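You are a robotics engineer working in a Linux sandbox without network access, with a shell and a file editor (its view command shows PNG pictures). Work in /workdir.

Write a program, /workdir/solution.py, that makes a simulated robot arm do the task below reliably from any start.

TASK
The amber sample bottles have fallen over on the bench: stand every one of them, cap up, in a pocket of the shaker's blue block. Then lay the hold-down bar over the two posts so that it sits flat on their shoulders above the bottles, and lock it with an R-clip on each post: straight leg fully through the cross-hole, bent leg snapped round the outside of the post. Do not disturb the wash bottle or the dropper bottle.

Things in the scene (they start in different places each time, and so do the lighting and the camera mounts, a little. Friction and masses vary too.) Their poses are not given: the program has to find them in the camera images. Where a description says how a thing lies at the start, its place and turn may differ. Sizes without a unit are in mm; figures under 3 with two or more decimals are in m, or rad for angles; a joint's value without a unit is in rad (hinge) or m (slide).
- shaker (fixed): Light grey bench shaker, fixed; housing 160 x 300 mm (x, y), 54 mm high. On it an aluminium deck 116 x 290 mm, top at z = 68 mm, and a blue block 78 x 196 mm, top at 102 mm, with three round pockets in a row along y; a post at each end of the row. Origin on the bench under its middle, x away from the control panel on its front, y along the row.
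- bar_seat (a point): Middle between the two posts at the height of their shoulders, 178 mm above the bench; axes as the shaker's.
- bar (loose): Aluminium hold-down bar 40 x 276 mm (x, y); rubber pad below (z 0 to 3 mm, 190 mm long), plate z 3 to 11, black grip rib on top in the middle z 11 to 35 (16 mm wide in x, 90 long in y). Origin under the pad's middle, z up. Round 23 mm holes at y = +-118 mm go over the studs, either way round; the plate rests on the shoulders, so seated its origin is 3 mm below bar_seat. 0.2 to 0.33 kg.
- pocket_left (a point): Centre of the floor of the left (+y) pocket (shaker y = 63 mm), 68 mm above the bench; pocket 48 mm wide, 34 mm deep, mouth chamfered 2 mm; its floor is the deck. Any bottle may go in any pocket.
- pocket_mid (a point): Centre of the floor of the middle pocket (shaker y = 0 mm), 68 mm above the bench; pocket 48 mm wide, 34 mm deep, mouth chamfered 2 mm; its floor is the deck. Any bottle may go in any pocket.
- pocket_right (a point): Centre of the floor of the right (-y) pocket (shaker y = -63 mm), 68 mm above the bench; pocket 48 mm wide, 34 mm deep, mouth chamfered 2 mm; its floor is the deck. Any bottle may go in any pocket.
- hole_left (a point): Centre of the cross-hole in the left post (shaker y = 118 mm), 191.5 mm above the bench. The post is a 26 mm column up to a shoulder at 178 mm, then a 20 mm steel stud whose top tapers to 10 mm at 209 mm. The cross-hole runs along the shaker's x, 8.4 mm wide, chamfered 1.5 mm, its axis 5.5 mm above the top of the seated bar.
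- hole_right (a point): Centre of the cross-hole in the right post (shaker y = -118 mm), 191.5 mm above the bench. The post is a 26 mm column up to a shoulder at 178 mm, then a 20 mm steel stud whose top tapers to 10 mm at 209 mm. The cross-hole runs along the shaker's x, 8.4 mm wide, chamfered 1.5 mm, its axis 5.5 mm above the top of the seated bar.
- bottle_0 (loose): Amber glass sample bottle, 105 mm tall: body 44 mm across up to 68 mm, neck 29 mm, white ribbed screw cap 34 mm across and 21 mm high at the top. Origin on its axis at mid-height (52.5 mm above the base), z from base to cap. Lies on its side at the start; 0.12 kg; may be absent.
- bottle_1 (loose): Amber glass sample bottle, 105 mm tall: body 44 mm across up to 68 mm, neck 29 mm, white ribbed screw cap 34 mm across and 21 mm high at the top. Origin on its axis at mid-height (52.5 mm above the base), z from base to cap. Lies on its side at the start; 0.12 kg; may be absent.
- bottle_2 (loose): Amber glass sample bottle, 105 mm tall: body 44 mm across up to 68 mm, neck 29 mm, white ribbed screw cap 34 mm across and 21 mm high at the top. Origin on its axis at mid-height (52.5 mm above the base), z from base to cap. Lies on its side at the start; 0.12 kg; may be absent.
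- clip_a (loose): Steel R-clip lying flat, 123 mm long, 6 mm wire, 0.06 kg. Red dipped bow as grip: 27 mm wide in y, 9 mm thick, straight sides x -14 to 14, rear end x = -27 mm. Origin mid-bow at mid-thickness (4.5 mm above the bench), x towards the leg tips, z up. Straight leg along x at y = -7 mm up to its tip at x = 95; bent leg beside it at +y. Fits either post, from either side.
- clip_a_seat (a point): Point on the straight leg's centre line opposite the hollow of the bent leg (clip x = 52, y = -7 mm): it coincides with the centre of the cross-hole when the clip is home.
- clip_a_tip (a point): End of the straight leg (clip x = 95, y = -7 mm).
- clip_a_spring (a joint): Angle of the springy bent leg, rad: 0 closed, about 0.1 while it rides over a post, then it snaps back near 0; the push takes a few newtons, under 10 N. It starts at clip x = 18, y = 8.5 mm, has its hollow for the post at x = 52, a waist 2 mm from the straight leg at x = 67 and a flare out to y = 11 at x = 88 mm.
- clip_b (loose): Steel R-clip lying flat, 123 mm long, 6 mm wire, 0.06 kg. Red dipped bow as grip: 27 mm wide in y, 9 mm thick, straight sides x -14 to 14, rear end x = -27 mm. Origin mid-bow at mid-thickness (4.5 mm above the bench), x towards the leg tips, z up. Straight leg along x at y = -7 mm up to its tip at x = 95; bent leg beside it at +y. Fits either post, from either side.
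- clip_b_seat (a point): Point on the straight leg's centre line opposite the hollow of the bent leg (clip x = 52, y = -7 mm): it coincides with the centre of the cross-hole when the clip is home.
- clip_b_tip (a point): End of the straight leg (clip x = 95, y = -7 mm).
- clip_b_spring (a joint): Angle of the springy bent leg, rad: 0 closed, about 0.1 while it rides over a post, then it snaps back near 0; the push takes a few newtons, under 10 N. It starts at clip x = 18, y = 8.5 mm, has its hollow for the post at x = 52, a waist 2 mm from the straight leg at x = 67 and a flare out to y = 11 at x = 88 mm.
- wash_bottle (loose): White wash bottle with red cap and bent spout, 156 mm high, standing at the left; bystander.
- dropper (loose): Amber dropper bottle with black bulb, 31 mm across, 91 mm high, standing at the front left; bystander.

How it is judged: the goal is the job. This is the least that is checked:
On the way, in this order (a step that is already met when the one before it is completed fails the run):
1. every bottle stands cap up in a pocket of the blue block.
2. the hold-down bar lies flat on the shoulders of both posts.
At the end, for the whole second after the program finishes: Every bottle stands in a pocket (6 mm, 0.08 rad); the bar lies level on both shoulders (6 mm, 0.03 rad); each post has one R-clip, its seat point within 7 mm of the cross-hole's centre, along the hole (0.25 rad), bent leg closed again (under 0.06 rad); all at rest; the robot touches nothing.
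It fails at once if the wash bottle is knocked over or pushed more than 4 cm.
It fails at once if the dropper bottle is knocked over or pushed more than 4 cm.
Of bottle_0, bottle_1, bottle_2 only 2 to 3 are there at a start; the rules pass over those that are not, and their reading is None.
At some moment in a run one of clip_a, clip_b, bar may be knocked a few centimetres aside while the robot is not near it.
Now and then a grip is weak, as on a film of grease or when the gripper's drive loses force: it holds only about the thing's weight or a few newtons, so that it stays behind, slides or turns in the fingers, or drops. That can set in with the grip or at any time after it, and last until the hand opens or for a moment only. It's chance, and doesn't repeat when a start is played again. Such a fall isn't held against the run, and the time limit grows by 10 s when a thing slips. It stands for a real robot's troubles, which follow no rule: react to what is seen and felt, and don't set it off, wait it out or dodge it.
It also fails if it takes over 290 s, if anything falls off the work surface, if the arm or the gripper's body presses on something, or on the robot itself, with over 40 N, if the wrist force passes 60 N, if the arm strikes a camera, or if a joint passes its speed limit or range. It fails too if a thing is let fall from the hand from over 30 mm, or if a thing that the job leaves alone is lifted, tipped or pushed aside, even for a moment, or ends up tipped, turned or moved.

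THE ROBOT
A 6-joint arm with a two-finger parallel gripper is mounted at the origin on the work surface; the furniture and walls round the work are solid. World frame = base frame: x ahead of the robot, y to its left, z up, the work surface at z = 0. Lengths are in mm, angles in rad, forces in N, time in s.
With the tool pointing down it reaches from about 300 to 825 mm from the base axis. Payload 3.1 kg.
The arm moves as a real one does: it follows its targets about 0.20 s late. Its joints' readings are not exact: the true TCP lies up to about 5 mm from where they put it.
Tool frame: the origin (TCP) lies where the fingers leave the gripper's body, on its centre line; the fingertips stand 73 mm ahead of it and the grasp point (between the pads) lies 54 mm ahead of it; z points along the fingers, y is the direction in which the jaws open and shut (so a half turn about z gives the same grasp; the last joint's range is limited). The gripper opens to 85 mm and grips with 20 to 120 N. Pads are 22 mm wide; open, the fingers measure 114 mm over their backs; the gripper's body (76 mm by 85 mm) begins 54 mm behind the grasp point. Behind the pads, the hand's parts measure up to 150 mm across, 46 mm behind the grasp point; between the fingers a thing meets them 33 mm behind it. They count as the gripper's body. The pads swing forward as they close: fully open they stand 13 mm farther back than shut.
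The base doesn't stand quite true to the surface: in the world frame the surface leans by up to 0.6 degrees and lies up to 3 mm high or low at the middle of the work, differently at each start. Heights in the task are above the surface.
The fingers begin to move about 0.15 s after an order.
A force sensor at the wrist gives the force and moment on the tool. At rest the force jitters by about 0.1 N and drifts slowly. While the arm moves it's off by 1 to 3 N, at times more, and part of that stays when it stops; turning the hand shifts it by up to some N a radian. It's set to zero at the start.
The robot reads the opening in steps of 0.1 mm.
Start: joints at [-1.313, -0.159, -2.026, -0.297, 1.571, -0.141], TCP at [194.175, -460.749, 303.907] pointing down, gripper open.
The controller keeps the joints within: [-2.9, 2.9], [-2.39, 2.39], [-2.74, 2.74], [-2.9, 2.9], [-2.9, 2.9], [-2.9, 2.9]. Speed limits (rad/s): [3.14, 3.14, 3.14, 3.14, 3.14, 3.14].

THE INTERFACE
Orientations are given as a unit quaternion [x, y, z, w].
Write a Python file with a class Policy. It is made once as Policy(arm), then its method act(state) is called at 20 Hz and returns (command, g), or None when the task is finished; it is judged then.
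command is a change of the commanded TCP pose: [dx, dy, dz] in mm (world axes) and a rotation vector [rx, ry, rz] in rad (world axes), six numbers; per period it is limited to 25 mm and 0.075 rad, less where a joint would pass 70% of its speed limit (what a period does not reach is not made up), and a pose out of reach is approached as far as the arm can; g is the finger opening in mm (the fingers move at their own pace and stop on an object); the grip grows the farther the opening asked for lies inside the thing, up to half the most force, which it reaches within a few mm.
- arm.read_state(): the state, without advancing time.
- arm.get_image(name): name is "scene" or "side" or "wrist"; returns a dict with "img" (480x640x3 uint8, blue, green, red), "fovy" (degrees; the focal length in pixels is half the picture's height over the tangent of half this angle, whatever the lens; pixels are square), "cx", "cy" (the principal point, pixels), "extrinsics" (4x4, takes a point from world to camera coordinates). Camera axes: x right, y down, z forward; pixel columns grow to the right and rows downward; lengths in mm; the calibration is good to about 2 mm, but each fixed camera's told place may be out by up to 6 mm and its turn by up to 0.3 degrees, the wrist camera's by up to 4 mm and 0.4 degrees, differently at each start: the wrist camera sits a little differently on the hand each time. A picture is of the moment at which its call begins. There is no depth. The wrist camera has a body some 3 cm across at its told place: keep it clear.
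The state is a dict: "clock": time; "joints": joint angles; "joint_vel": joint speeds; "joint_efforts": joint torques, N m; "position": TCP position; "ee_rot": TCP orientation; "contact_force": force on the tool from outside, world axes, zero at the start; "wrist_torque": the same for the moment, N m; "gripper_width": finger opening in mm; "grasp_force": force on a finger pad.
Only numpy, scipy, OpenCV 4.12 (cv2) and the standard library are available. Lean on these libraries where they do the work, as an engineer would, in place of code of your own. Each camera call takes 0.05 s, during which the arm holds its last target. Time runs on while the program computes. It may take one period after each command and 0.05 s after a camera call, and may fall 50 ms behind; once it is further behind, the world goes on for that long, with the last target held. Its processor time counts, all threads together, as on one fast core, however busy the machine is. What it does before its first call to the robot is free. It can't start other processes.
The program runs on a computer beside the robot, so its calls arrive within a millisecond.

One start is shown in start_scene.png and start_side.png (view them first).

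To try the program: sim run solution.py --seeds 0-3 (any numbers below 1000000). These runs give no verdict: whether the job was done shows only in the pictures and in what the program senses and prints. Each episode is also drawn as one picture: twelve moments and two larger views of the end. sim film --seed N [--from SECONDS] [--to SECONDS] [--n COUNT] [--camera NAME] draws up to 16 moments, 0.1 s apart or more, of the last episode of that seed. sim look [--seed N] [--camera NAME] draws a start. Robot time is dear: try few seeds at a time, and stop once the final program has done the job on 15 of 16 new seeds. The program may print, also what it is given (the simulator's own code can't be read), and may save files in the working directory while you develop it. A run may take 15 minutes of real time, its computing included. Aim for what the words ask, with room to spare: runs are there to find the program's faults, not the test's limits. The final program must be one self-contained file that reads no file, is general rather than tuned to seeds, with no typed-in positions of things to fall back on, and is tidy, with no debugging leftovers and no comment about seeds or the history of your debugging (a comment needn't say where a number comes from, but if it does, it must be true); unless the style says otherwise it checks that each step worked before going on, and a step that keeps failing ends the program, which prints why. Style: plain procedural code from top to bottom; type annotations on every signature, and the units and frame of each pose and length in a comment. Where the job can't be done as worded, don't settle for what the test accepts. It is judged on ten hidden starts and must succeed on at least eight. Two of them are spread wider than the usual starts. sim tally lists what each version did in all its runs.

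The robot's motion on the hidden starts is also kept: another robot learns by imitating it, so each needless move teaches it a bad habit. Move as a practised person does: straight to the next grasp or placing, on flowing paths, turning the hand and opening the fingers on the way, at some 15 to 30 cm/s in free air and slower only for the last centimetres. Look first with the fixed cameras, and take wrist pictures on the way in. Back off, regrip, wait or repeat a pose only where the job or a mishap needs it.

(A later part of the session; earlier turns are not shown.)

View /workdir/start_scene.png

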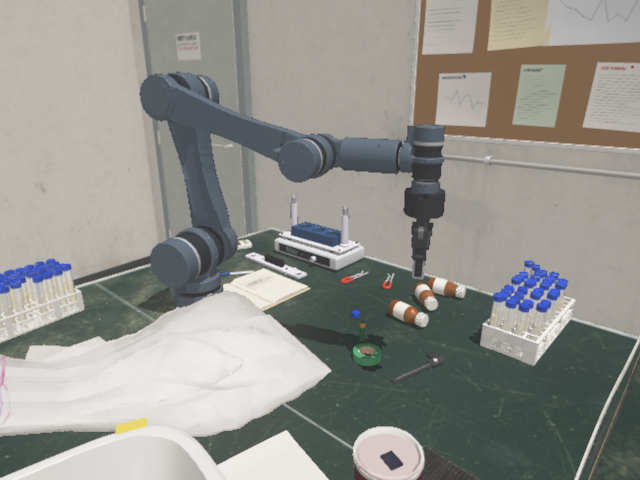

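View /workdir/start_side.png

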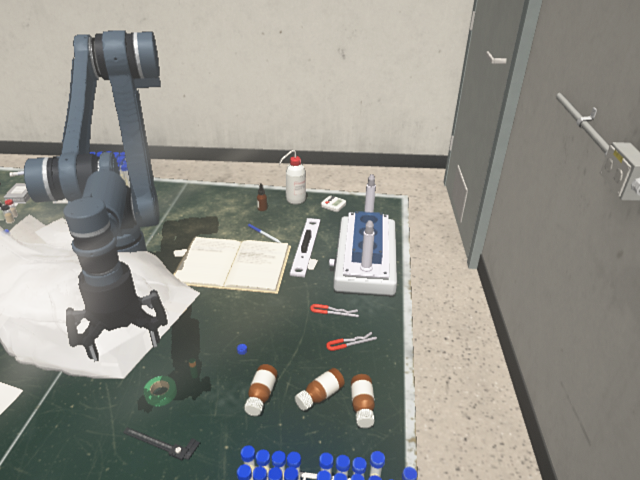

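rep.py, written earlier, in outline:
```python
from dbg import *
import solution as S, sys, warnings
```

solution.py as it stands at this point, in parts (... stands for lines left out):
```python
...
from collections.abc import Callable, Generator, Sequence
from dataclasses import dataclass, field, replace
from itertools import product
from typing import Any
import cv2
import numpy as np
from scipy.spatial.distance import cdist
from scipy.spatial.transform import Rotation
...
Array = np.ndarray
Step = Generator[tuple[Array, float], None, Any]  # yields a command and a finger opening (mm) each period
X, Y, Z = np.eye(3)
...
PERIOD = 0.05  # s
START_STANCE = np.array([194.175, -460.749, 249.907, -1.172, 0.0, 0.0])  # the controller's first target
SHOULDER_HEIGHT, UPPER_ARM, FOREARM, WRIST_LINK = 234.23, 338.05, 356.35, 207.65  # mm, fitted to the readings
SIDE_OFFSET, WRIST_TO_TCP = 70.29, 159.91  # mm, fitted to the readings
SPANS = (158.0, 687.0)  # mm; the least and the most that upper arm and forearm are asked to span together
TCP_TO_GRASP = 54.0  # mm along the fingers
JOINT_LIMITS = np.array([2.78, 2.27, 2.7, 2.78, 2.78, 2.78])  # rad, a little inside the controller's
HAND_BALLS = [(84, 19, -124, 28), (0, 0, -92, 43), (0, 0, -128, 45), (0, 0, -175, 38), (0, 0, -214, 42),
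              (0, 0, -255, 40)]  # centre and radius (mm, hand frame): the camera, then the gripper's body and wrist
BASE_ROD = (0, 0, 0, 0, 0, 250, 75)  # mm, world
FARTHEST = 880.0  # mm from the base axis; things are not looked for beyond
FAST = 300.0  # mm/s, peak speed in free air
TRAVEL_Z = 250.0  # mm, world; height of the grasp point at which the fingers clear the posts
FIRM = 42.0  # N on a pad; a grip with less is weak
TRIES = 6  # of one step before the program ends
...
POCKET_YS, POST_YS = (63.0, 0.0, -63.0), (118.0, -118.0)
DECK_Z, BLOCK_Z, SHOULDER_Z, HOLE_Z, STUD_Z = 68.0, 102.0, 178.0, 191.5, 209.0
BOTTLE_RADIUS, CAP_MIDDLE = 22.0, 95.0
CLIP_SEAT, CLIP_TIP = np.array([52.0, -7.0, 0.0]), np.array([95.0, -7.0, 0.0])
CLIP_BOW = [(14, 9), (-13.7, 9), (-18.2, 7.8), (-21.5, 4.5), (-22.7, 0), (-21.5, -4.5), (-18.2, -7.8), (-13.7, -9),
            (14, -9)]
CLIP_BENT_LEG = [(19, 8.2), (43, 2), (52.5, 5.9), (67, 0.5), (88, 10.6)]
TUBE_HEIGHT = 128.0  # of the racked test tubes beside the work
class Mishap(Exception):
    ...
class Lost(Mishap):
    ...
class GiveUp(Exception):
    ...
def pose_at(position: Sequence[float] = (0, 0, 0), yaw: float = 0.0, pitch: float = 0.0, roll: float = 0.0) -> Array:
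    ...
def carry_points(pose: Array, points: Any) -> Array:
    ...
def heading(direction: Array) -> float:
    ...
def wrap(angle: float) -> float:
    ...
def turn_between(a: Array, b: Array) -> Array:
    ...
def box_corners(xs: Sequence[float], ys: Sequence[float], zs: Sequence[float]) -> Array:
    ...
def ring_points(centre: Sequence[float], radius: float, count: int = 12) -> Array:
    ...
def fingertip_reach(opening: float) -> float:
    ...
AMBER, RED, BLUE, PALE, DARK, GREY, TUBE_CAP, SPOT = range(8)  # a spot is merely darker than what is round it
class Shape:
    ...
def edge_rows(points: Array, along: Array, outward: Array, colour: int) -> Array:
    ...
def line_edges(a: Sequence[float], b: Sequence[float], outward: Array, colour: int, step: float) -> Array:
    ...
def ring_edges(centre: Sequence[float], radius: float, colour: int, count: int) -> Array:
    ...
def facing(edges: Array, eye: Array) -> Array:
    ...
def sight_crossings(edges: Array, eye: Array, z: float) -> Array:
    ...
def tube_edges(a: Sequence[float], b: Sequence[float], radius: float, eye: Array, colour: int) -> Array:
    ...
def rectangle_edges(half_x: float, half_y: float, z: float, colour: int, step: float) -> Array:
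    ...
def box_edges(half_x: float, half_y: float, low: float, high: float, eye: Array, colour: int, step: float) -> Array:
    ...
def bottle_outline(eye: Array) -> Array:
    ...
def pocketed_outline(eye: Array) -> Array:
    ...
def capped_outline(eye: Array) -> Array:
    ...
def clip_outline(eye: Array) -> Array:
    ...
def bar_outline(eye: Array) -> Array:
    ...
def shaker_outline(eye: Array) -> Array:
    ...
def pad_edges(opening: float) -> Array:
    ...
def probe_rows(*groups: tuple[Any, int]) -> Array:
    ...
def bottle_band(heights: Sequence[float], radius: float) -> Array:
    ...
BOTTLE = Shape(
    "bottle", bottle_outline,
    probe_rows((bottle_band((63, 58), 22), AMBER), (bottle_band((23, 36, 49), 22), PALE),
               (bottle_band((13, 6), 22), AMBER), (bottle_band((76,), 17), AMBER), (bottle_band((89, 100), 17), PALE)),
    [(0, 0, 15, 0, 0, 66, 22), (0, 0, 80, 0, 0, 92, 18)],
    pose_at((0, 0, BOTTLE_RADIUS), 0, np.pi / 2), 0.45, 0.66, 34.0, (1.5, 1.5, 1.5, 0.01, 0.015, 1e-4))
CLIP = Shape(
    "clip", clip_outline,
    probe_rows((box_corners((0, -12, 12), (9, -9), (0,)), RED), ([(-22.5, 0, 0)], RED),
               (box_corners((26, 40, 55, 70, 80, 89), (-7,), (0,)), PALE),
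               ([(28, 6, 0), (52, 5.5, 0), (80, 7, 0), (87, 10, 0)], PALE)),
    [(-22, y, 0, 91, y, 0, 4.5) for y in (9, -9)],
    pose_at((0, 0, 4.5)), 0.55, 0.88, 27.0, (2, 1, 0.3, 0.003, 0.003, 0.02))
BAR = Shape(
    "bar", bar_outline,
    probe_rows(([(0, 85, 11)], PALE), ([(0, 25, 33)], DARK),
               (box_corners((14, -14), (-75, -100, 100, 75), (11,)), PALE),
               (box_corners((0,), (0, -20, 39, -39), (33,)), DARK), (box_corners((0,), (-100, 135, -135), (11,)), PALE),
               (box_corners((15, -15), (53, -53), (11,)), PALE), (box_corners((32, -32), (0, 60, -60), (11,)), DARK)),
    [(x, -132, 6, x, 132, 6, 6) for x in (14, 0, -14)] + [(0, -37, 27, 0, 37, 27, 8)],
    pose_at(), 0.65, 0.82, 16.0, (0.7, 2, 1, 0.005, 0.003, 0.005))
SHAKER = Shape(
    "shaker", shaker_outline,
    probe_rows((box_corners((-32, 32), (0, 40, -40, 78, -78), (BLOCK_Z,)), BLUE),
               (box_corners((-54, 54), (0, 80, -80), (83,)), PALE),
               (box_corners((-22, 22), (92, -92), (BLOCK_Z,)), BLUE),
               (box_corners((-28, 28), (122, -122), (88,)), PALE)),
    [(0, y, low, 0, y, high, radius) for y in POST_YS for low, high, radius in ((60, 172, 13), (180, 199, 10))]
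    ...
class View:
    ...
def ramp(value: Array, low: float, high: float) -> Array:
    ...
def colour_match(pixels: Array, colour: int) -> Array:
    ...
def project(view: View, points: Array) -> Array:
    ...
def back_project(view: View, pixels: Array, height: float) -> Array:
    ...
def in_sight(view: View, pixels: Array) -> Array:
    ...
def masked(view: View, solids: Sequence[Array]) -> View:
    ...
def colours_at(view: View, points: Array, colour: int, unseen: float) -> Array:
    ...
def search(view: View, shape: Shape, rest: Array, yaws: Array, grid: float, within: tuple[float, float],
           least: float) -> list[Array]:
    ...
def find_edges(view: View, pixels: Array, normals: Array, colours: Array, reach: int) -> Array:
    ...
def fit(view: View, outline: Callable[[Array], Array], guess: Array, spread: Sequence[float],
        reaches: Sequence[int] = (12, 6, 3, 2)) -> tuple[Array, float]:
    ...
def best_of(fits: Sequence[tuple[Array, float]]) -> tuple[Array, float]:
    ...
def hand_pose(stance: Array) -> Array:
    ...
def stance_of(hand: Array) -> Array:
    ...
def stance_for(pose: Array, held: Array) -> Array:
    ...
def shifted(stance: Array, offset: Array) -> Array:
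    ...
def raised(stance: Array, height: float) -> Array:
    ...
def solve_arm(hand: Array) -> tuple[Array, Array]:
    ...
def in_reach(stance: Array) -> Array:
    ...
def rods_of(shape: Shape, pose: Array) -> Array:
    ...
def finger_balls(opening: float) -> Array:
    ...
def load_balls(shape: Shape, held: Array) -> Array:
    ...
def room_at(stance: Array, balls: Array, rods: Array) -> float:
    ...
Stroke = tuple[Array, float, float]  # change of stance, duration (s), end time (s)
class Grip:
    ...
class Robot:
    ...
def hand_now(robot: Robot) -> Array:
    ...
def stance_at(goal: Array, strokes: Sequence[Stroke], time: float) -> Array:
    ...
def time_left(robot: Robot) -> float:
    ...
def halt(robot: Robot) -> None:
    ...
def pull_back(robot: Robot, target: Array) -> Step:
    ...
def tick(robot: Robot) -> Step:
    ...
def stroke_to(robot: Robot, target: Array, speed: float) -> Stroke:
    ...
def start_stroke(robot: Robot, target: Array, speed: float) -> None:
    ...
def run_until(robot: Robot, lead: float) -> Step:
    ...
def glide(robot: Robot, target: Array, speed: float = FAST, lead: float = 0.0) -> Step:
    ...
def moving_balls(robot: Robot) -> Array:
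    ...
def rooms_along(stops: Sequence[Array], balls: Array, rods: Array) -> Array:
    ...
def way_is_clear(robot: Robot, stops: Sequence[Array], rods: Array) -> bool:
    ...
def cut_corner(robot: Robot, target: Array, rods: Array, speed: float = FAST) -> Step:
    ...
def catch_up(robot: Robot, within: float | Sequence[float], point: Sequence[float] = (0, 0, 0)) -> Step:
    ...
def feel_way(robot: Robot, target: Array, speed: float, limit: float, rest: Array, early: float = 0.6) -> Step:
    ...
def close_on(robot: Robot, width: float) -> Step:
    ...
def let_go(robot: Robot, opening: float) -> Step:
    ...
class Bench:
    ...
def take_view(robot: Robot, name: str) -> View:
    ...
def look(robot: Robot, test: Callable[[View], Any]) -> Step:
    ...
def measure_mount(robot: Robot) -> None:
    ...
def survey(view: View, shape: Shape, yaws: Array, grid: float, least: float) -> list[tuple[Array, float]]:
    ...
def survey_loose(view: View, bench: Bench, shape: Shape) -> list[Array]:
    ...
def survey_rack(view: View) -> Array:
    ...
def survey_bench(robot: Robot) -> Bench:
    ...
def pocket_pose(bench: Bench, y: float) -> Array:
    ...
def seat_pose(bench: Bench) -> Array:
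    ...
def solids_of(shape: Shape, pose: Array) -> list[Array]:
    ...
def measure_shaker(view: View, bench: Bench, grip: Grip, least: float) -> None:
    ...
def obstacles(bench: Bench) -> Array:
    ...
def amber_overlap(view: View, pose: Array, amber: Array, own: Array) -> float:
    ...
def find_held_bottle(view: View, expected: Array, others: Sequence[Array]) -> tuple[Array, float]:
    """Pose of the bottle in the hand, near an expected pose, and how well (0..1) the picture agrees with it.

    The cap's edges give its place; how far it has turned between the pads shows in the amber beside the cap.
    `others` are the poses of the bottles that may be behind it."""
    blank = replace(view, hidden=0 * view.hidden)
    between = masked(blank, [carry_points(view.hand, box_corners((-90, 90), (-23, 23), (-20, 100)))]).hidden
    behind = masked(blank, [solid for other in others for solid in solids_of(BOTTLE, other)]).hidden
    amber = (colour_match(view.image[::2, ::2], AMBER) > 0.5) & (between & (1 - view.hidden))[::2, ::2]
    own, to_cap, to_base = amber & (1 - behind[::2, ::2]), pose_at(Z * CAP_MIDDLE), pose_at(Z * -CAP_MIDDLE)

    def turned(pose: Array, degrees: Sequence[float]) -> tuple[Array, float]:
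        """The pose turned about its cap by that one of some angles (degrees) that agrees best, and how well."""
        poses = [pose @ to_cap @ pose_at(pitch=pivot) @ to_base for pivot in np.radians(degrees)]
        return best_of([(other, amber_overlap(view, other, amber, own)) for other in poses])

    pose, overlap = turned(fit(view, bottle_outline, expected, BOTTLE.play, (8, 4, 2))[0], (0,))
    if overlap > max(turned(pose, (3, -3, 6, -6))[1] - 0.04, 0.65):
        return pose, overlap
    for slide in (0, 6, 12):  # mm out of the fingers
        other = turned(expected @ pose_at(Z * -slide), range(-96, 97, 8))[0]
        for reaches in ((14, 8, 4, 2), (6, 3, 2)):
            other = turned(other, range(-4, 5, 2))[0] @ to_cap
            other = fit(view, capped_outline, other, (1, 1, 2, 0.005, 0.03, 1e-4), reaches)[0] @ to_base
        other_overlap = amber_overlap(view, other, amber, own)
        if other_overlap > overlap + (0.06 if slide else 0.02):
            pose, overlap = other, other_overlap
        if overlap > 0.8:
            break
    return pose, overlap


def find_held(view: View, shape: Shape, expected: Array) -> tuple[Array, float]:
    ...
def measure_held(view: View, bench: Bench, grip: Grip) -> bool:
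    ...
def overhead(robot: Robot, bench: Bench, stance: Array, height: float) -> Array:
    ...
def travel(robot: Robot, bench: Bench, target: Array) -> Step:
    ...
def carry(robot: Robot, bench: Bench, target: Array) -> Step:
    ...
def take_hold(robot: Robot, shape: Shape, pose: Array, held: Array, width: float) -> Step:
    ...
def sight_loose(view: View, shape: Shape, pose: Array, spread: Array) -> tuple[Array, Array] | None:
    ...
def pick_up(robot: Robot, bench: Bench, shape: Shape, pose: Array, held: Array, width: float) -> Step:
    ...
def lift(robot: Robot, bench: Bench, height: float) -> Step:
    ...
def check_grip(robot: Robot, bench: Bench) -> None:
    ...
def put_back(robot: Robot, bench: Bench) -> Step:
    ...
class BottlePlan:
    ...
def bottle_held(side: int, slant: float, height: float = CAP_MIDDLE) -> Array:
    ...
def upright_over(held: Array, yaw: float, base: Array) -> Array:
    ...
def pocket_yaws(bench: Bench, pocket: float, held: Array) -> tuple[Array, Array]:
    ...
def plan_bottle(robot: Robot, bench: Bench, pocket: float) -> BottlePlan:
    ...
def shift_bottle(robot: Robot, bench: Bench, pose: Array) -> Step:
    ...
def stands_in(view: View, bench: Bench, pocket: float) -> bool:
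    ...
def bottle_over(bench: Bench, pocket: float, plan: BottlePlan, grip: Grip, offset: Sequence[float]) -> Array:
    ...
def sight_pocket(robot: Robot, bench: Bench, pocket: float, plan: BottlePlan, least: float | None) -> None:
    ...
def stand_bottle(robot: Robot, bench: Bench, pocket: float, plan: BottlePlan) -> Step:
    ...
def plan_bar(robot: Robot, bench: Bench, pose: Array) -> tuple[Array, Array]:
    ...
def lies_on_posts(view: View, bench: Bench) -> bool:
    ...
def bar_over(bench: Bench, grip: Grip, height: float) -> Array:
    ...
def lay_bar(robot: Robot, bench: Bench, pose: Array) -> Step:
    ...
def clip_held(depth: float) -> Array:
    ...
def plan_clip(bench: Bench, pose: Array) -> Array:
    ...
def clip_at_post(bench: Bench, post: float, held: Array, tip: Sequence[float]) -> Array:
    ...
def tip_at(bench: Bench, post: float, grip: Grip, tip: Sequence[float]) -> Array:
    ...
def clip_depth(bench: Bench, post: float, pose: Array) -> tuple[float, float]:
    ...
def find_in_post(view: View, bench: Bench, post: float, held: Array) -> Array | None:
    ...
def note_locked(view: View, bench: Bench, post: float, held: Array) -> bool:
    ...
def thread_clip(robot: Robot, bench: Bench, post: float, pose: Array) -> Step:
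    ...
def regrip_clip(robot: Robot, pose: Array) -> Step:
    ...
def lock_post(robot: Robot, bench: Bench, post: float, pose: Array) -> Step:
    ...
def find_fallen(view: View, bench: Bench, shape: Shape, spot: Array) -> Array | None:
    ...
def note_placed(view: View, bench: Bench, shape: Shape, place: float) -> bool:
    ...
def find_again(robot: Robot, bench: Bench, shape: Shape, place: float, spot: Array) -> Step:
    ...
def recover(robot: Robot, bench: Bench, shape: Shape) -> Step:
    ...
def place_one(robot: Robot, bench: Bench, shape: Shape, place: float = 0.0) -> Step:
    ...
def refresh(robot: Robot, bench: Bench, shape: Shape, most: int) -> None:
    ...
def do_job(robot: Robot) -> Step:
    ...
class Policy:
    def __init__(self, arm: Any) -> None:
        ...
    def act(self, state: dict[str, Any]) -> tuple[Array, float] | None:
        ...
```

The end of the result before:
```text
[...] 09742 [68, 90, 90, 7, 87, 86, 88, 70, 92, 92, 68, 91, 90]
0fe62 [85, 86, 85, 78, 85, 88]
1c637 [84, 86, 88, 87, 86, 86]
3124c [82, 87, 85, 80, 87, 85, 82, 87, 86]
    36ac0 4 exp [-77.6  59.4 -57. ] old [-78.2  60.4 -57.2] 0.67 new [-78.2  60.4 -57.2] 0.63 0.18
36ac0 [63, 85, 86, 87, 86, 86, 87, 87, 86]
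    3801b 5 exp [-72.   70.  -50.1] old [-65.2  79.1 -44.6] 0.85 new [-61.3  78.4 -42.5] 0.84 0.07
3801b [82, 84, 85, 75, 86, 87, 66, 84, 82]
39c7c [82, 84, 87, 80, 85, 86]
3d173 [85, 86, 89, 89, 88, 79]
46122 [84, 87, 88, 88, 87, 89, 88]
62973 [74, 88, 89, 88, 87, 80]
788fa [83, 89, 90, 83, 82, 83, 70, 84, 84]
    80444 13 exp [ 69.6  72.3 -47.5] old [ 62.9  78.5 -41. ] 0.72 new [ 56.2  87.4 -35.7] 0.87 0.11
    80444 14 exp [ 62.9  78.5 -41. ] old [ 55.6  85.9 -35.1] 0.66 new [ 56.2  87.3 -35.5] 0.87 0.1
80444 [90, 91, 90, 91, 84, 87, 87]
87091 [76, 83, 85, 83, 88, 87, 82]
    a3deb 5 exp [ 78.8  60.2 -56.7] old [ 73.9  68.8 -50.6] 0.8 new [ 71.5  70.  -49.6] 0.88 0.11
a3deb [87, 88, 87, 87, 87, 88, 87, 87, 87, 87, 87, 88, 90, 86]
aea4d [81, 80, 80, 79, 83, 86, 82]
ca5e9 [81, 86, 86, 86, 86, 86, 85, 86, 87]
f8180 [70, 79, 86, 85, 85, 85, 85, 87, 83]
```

```bash
cd /workdir && python3 rep.py 3801b f 2 8 | cut -c1-150; python3 rep.py 3801b s 3.5 7.8 | cut -c1-110 | awk 'NR%3==0 || NR>58'; cat > t26.py <<'E'
import sys,glob,time; sys.argv=['x','3801b']
from rep import *
ims=[]
x=[x for x in L['fits'] if 'OVERLAP' in x[2] and x[0]==5][0];v=V(5);v.hidden=np.unpackbits(x[6]).reshape(480,640);p,q=S.find_held_bottle(v,x[3],[])
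for pose in (x[4],p): print(S.carry_points(np.linalg.inv(v.hand)@pose,S.Z*95)); ims.append(draw(S,V(5),S.bottle_outline,pose,4)[900:1920,600:1500])
cv2.imwrite('a.png',grid(ims,2))
E
python3 t26.py
```

View /workdir/a.png

```text
3.55 v4 bottle find_held_bottle/find_held_bot q=0.56 [-72.    0.   70.    0.  -50.1 179.8] d [ 0.5  0.2 -0.4 -0.   0.1 -0.1]
3.55 v4 bottle OVERLAP held q=0.87 [-72.    0.   70.    0.  -50.1 179.8] d [ 0.5  0.2 -0.4 -0.   0.1 -0.1]
5.85 v5 bottle find_held_bottle/find_held_bot q=0.20 [-71.9  -0.1  71.7   0.  -50.6 179.8] d [ 1.4  0.1 -1.   0.   0.5 -0.1]
5.85 v5 bottle OVERLAP held q=0.85 [-65.2  -0.1  79.1   0.  -44.6 179.8] d [11.4  0.1 -0.6  0.  -5.5 -0.1]
5.85 v5 shaker measure_shaker/sight_pocket/st q=0.92 [615.7 135.5  -2.7  -5.8   0.2  -0. ] d [-0.1 -0.5 -2.7 -0.2  0.2 -0. ]
6.50 v6 bottle find_held_bottle/find_held_bot q=0.53 [-65.1   0.2  79.3   0.  -44.4 179.7] d [ 0.2 -0.3 -0.1 -0.  -0.2 -0.1]
6.50 v6 bottle OVERLAP held q=0.88 [-65.1   0.2  79.3   0.  -44.4 179.7] d [ 0.2 -0.3 -0.1 -0.  -0.2 -0.1]
6.50 v6 shaker measure_shaker/sight_pocket/st q=0.93 [615.7 135.   -2.5  -5.8   0.2  -0. ] d [ 0.  -0.5  0.1  0.   0.  -0. ]
3.65 [ 463.8 -352.8   84.2] [ 3.7 11.2 43.1] F [-0.6  0.1 -2.3] w32.0 g59 stand_bottle:1138 run_until:647
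3.80 [ 462.9 -351.4  109.6] [ 6.4 28.2 25.8] F [-1.  -1.3 -2.8] w32.0 g60 stand_bottle:1138 run_until:647
3.95 [ 465.8 -337.9  128.4] [ 6.  39.9 11.5] F [-0.8 -1.2 -2.2] w32.0 g60 stand_bottle:1138 run_until:647
4.10 [ 468.2 -316.6  135.8] [ 6.6 49.5  9.8] F [ 0.4 -1.3 -2.8] w32.0 g60 stand_bottle:1138 run_until:647
4.25 [ 471.5 -289.1  141.9] [ 6.7 57.7 10.2] F [ 0.1 -1.5 -3.1] w32.0 g60 stand_bottle:1138 run_until:647
4.40 [ 475.4 -256.3  148.4] [ 6.6 64.3 10.9] F [ 0.3 -1.5 -1.5] w32.0 g60 stand_bottle:1138 run_until:647
4.55 [ 479.7 -219.2  155.4] [ 6.3 69.1 11.5] F [ 0.7 -0.3 -2.8] w32.0 g60 stand_bottle:1138 run_until:647
4.70 [ 484.4 -178.9  162.9] [ 5.9 72.4 12. ] F [ 1.5 -1.2 -1.4] w32.0 g60 stand_bottle:1138 run_until:647
4.85 [ 489.2 -136.5  170.6] [ 5.3 74.  12.3] F [ 2.1 -0.4  0.3] w32.0 g60 stand_bottle:1138 run_until:647
5.00 [494.5 -91.9 178.4] [ 4.2 72.9 12.5] F [ 1.2 -0.6 -0.9] w32.0 g60 stand_bottle:1138 run_until:647
5.15 [499.8 -44.1 186.2] [ 2.9 67.  12.4] F [ 1.2  1.  -1.2] w32.0 g60 stand_bottle:1138 run_until:647
5.30 [504.7  -0.7 196.7] [ 1.8 62.7  8.9] F [ 1.4 -0.6 -0.3] w32.0 g60 stand_bottle:1138 run_until:647
5.45 [508.5  40.1 204.5] [ 1.4 57.4  7.7] F [ 0.9 -1.4 -2. ] w32.0 g60 stand_bottle:1138 run_until:647
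5.60 [511.9  77.8 211.6] [ 1.  50.4  6.2] F [ 2.3 -0.7 -1. ] w32.0 g60 stand_bottle:1138 run_until:647
5.75 [514.1 111.3 217.3] [ 1.3 41.8  5. ] F [ 2.6 -1.1  0. ] w32.0 g60 stand_bottle:1138 run_until:647
5.95 [514.6 146.5 220.8] [ 8.4 25.4  4.3] F [ 1.5 -1.1 -1.9] w32.0 g60 stand_bottle:1141 run_until:647
6.10 [518.7 163.1 224.1] [30.1 22.6  1.3] F [ 0.9 -1.  -1.2] w32.0 g60 stand_bottle:1141 run_until:647
6.25 [535.2 178.1 226.2] [45.8 14.2 -2.6] F [ 0.8 -1.1 -2. ] w32.0 g60 stand_bottle:1141 run_until:647
6.40 [562.1 188.7 226.5] [44.6  7.3 -4.6] F [ 2.5 -1.8 -1.2] w32.0 g60 stand_bottle:1141 run_until:647
6.50 [580.6 194.8 225.6] [33.3  2.2 -5.7] F [ 2.  -0.3 -1.7] w32.0 g60 stand_bottle:1147 catch_up:679
6.60 [595.8 198.1 224.9] [18.2 -1.2 -8.8] F [ 2.8 -0.9 -1.4] w32.0 g60 stand_bottle:1147 catch_up:679
6.65 [601.  199.1 224.6] [ 13.1  -2.3 -12.6] F [ 2.6 -1.4 -1. ] w32.0 g60 stand_bottle:1147 catch_up:679
6.70 [604.9 199.6 223.8] [  9.2  -2.9 -14.7] F [ 2.6 -1.3 -0.8] w32.0 g60 stand_bottle:1147 catch_up:679
6.75 [607.8 199.6 221.8] [  6.3  -2.9 -13.2] F [ 2.  -1.1 -0.6] w32.0 g60 stand_bottle:1147 catch_up:679
6.80 [609.7 199.2 218.8] [  4.4  -2.5 -10.1] F [ 1.9 -0.8 -1.3] w32.0 g60 stand_bottle:1147 catch_up:679
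6.85 [611.  198.8 215.1] [ 3.1 -2.1 -6.4] F [ 2.3 -1.1 -1.6] w32.0 g60 stand_bottle:1147 catch_up:679
6.90 [611.9 198.3 212. ] [ 2.2 -1.6 -3.3] F [ 2.6 -1.1 -1.5] w32.0 g60 stand_bottle:1147 catch_up:679
6.95 [612.5 197.9 209.9] [ 1.6 -1.2 -1.7] F [ 2.5 -1.  -1. ] w32.0 g60 stand_bottle:1149 feel_way:700
7.00 [613.  197.6 208.7] [ 1.1 -0.9 -1.7] F [ 2.4 -1.4 -1.5] w32.0 g60 stand_bottle:1149 feel_way:700
7.05 [613.3 197.4 208.4] [ 0.8 -0.7 -3.3] F [ 2.1 -1.3 -1.1] w32.0 g60 stand_bottle:1149 feel_way:700
7.10 [613.6 197.2 208.3] [ 0.5 -0.6 -5.6] F [ 2.  -1.5 -1. ] w32.0 g60 stand_bottle:1149 feel_way:700
7.15 [613.8 197.1 207.8] [ 0.3 -0.5 -8. ] F [ 2.2 -1.6 -1. ] w32.0 g60 stand_bottle:1149 feel_way:700
7.20 [613.9 197.1 206.8] [  0.1  -0.4 -10.4] F [ 2.  -1.4 -1. ] w32.0 g60 stand_bottle:1149 feel_way:700
7.25 [614.  197.  205.3] [  0.1  -0.3 -12.4] F [ 2.1 -1.4 -1. ] w32.0 g60 stand_bottle:1149 feel_way:700
7.30 [614.  197.  203.2] [ -0.   -0.3 -14.1] F [ 2.7 -1.5 -0.7] w32.0 g60 stand_bottle:1149 feel_way:700
7.35 [614.1 196.9 200.7] [ -0.   -0.2 -15.3] F [ 2.4 -1.5 -0.9] w32.0 g60 stand_bottle:1149 feel_way:700
7.40 [614.1 196.9 197.8] [ -0.1  -0.2 -16.1] F [ 2.1 -1.4 -0.9] w32.0 g60 stand_bottle:1149 feel_way:700
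7.45 [614.1 196.9 194.6] [ -0.1  -0.2 -16.4] F [ 2.  -1.3 -1.1] w32.0 g60 stand_bottle:1149 feel_way:700
7.50 [614.1 196.9 191.2] [ -0.1  -0.2 -16.2] F [ 1.8 -1.5 -0.9] w32.0 g60 stand_bottle:1149 feel_way:700
7.55 [614.1 196.9 187.7] [ -0.1  -0.2 -15.5] F [ 2.3 -1.4 -0.7] w32.0 g60 stand_bottle:1149 feel_way:700
7.60 [614.1 196.9 184.2] [ -0.1  -0.2 -14.4] F [ 2.2 -1.1 -0.6] w32.0 g60 stand_bottle:1149 feel_way:700
7.65 [614.  196.9 180.8] [ -0.1  -0.2 -12.8] F [ 2.1 -0.7 -1. ] w32.0 g60 stand_bottle:1149 feel_way:700
7.70 [614.  196.9 177.6] [ -0.1  -0.2 -10.6] F [ 2.6 -1.2 -1.1] w32.0 g60 stand_bottle:1149 feel_way:700
7.75 [614.  196.9 174.7] [-0.1 -0.2 -8. ] F [ 2.3 -1.4 -1.4] w32.0 g60 stand_bottle:1149 feel_way:700
7.80 [614.  196.8 172.2] [-0.  -0.2 -5.5] F [ 2.5 -1.5 -1.6] w32.0 g60 stand_bottle:1149 feel_way:700
[ 1.508 -0.426 11.438]
[2.834 0.076 8.28 ]
```

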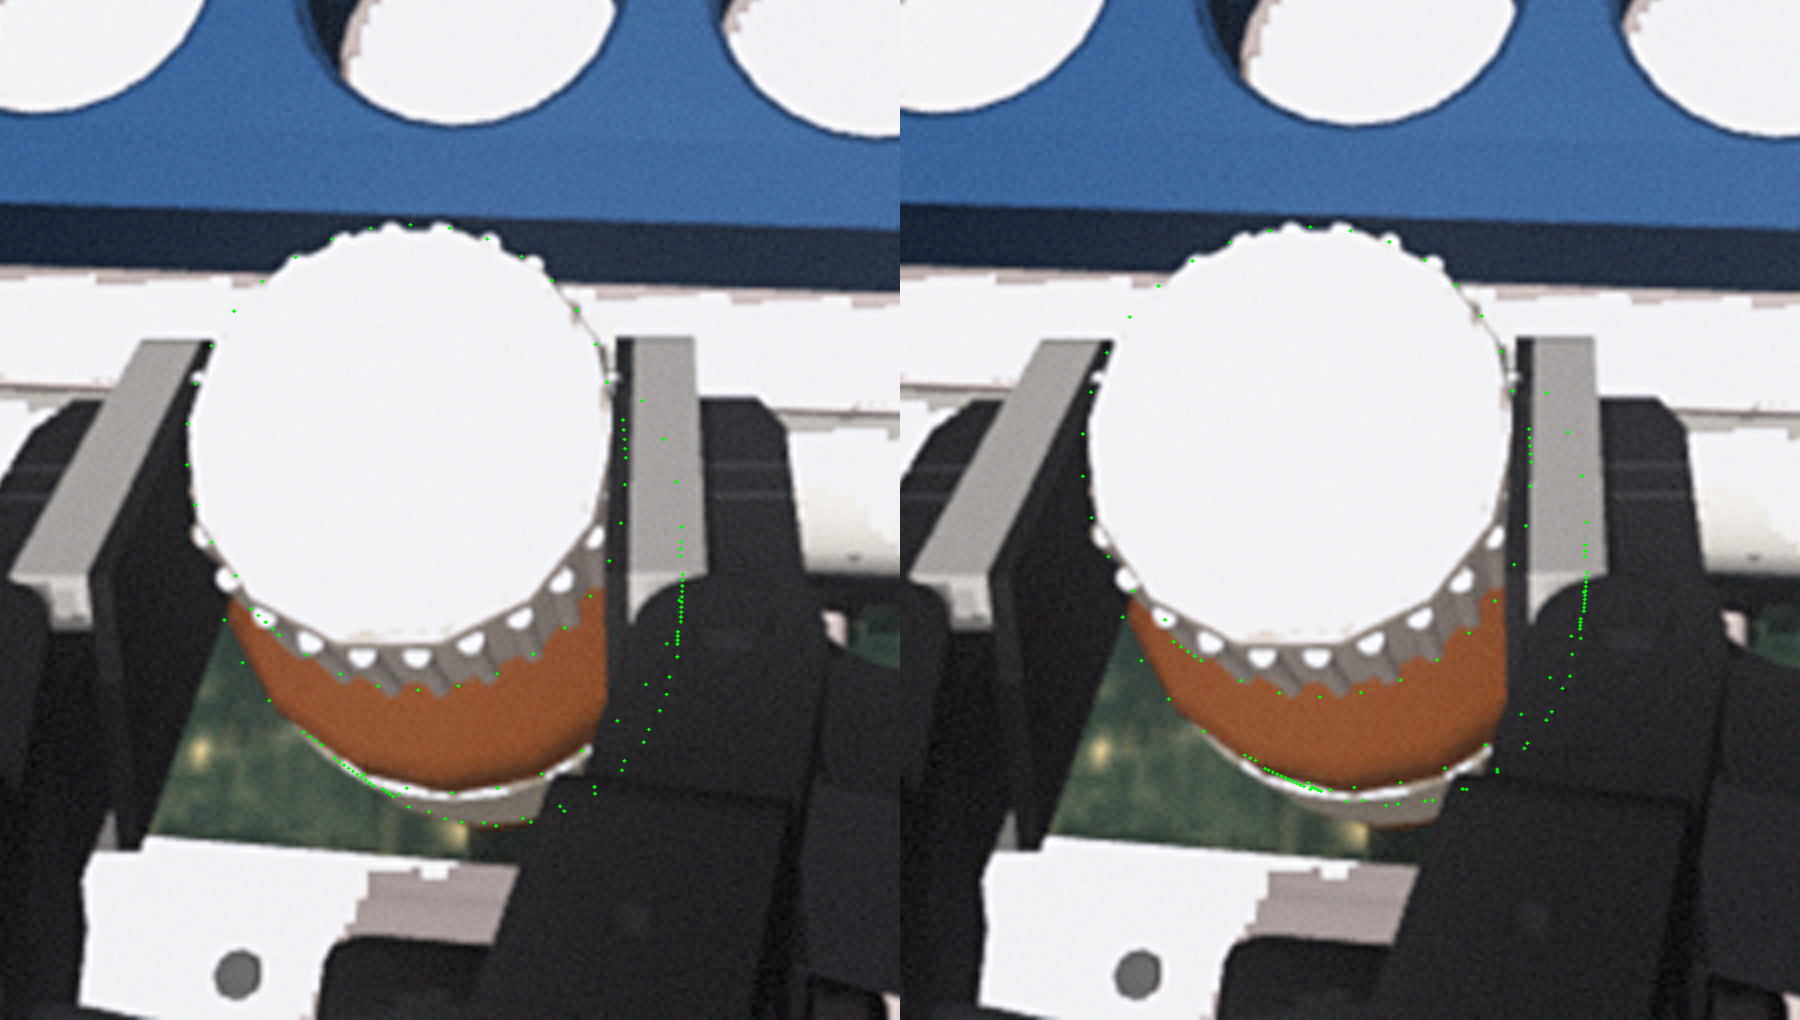

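```bash
cd /workdir && cp solution.py old.py && python3 - <<'E'
s=open('solution.py').read()
a=s.index('''        other = turned(expected @ pose_at(Z * -slide), range(-96''');b=s.index('        if other_overlap > overlap + (0.06')
s=s[:a]+'''        rough = turned(expected @ pose_at(Z * -slide), range(-96, 97, 8))[0] @ to_cap
        rough = fit(view, capped_outline, rough, spread, (14, 8, 4, 2))[0]
        fits = [fit(view, capped_outline, rough @ pose_at(pitch=pivot), spread, (4, 2))
                for pivot in np.radians(np.arange(-4.5, 5, 1.5))]
        other = best_of([(cap, turned(cap @ to_base, (0,))[1] + WGT * share) for cap, share in fits])[0] @ to_base
        other_overlap = amber_overlap(view, other, amber, own)
'''+s[b:]
s=s.replace("    for slide in (0, 6, 12):  # mm out","    spread = (1.5, 0.7, 2, 0.005, 0.02, 1e-4)\n    for slide in (0, 6, 12):  # mm out")
open('new.py','w').write(s+'\nWGT=.3\n')
E
cat > t27.py <<'E'
import sys,glob,time; sys.argv=['x','a3deb']
import rep,old,new
from rep import *
res={}
for f in sorted(glob.glob('d/r*.pkl'))[1:]:
  L=rep.L=pickle.load(open(f,'rb'));rng=np.random.default_rng(0)
  for x in L['fits']:
    if 'OVERLAP' in x[2] and L['views'][x[0]][2].startswith('sight'):
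        v=V(x[0]);v.hidden=np.unpackbits(x[6]).reshape(480,640);h=np.linalg.inv(v.hand)
        others=[y[4] for y in L['fits'] if y[0]<x[0] and y[2].startswith('stands_in') and y[5]>.4]
        real=np.linalg.norm(x[3][:3,3]-x[4][:3,3])>5
        if real:
            for w in (0,.3,1): new.WGT=w;print(f[3:8],x[0],w,show(h@new.find_held_bottle(v,x[3],others)[0])[[0,2,4]].round(1))
            continue
        e=x[4]@S.pose_at(S.Z*95+rng.normal(0,1,3)*(1,0,1.5),0,np.radians(rng.uniform(4,25)*rng.choice([-1,1])))@S.pose_at(S.Z*-95)
        for name,m,w in (('old',old,0),('w0',new,0),('w.3',new,.3),('w1',new,1)):
            new.WGT=w;p,q=m.find_held_bottle(v,e,others);res.setdefault(('low' if (h@x[4])[0,2]>0 else 'HIGH',name),[]).append(np.linalg.norm(S.carry_points(np.linalg.inv(x[4]),p[:3,3])[:2]))
for k,v in sorted(res.items()): print(k,len(v),np.percentile(v,[50,75,90,100]).round(1))
E
python3 t27.py
```

```text
3801b 5 0 [-64.2  77.9 -44.4]
3801b 5 0.3 [-64.2  77.9 -44.4]
3801b 5 1 [-64.2  77.9 -44.4]
80444 13 0 [ 56.1  87.7 -35.8]
80444 13 0.3 [ 56.6  87.4 -36.7]
80444 13 1 [ 56.6  87.4 -36.7]
80444 14 0 [ 55.5  88.  -34.7]
80444 14 0.3 [ 56.6  87.4 -36.3]
80444 14 1 [ 56.6  87.4 -36.3]
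a3deb 5 0 [ 70.8  71.3 -47.7]
a3deb 5 0.3 [ 71.1  70.9 -48.1]
a3deb 5 1 [ 71.1  70.9 -48.1]
('HIGH', 'old') 23 [0.1 0.9 1.5 1.9]
('HIGH', 'w.3') 23 [0.3 1.5 1.8 3. ]
('HIGH', 'w0') 23 [2.4 2.9 3.  3.6]
('HIGH', 'w1') 23 [0.2 1.4 1.7 1.9]
('low', 'old') 56 [0.3 0.5 1.  6.8]
('low', 'w.3') 56 [0.3 0.6 1.1 6.8]
('low', 'w0') 56 [0.5 0.8 1.3 6.8]
('low', 'w1') 56 [0.3 0.6 1.  6.8]
```

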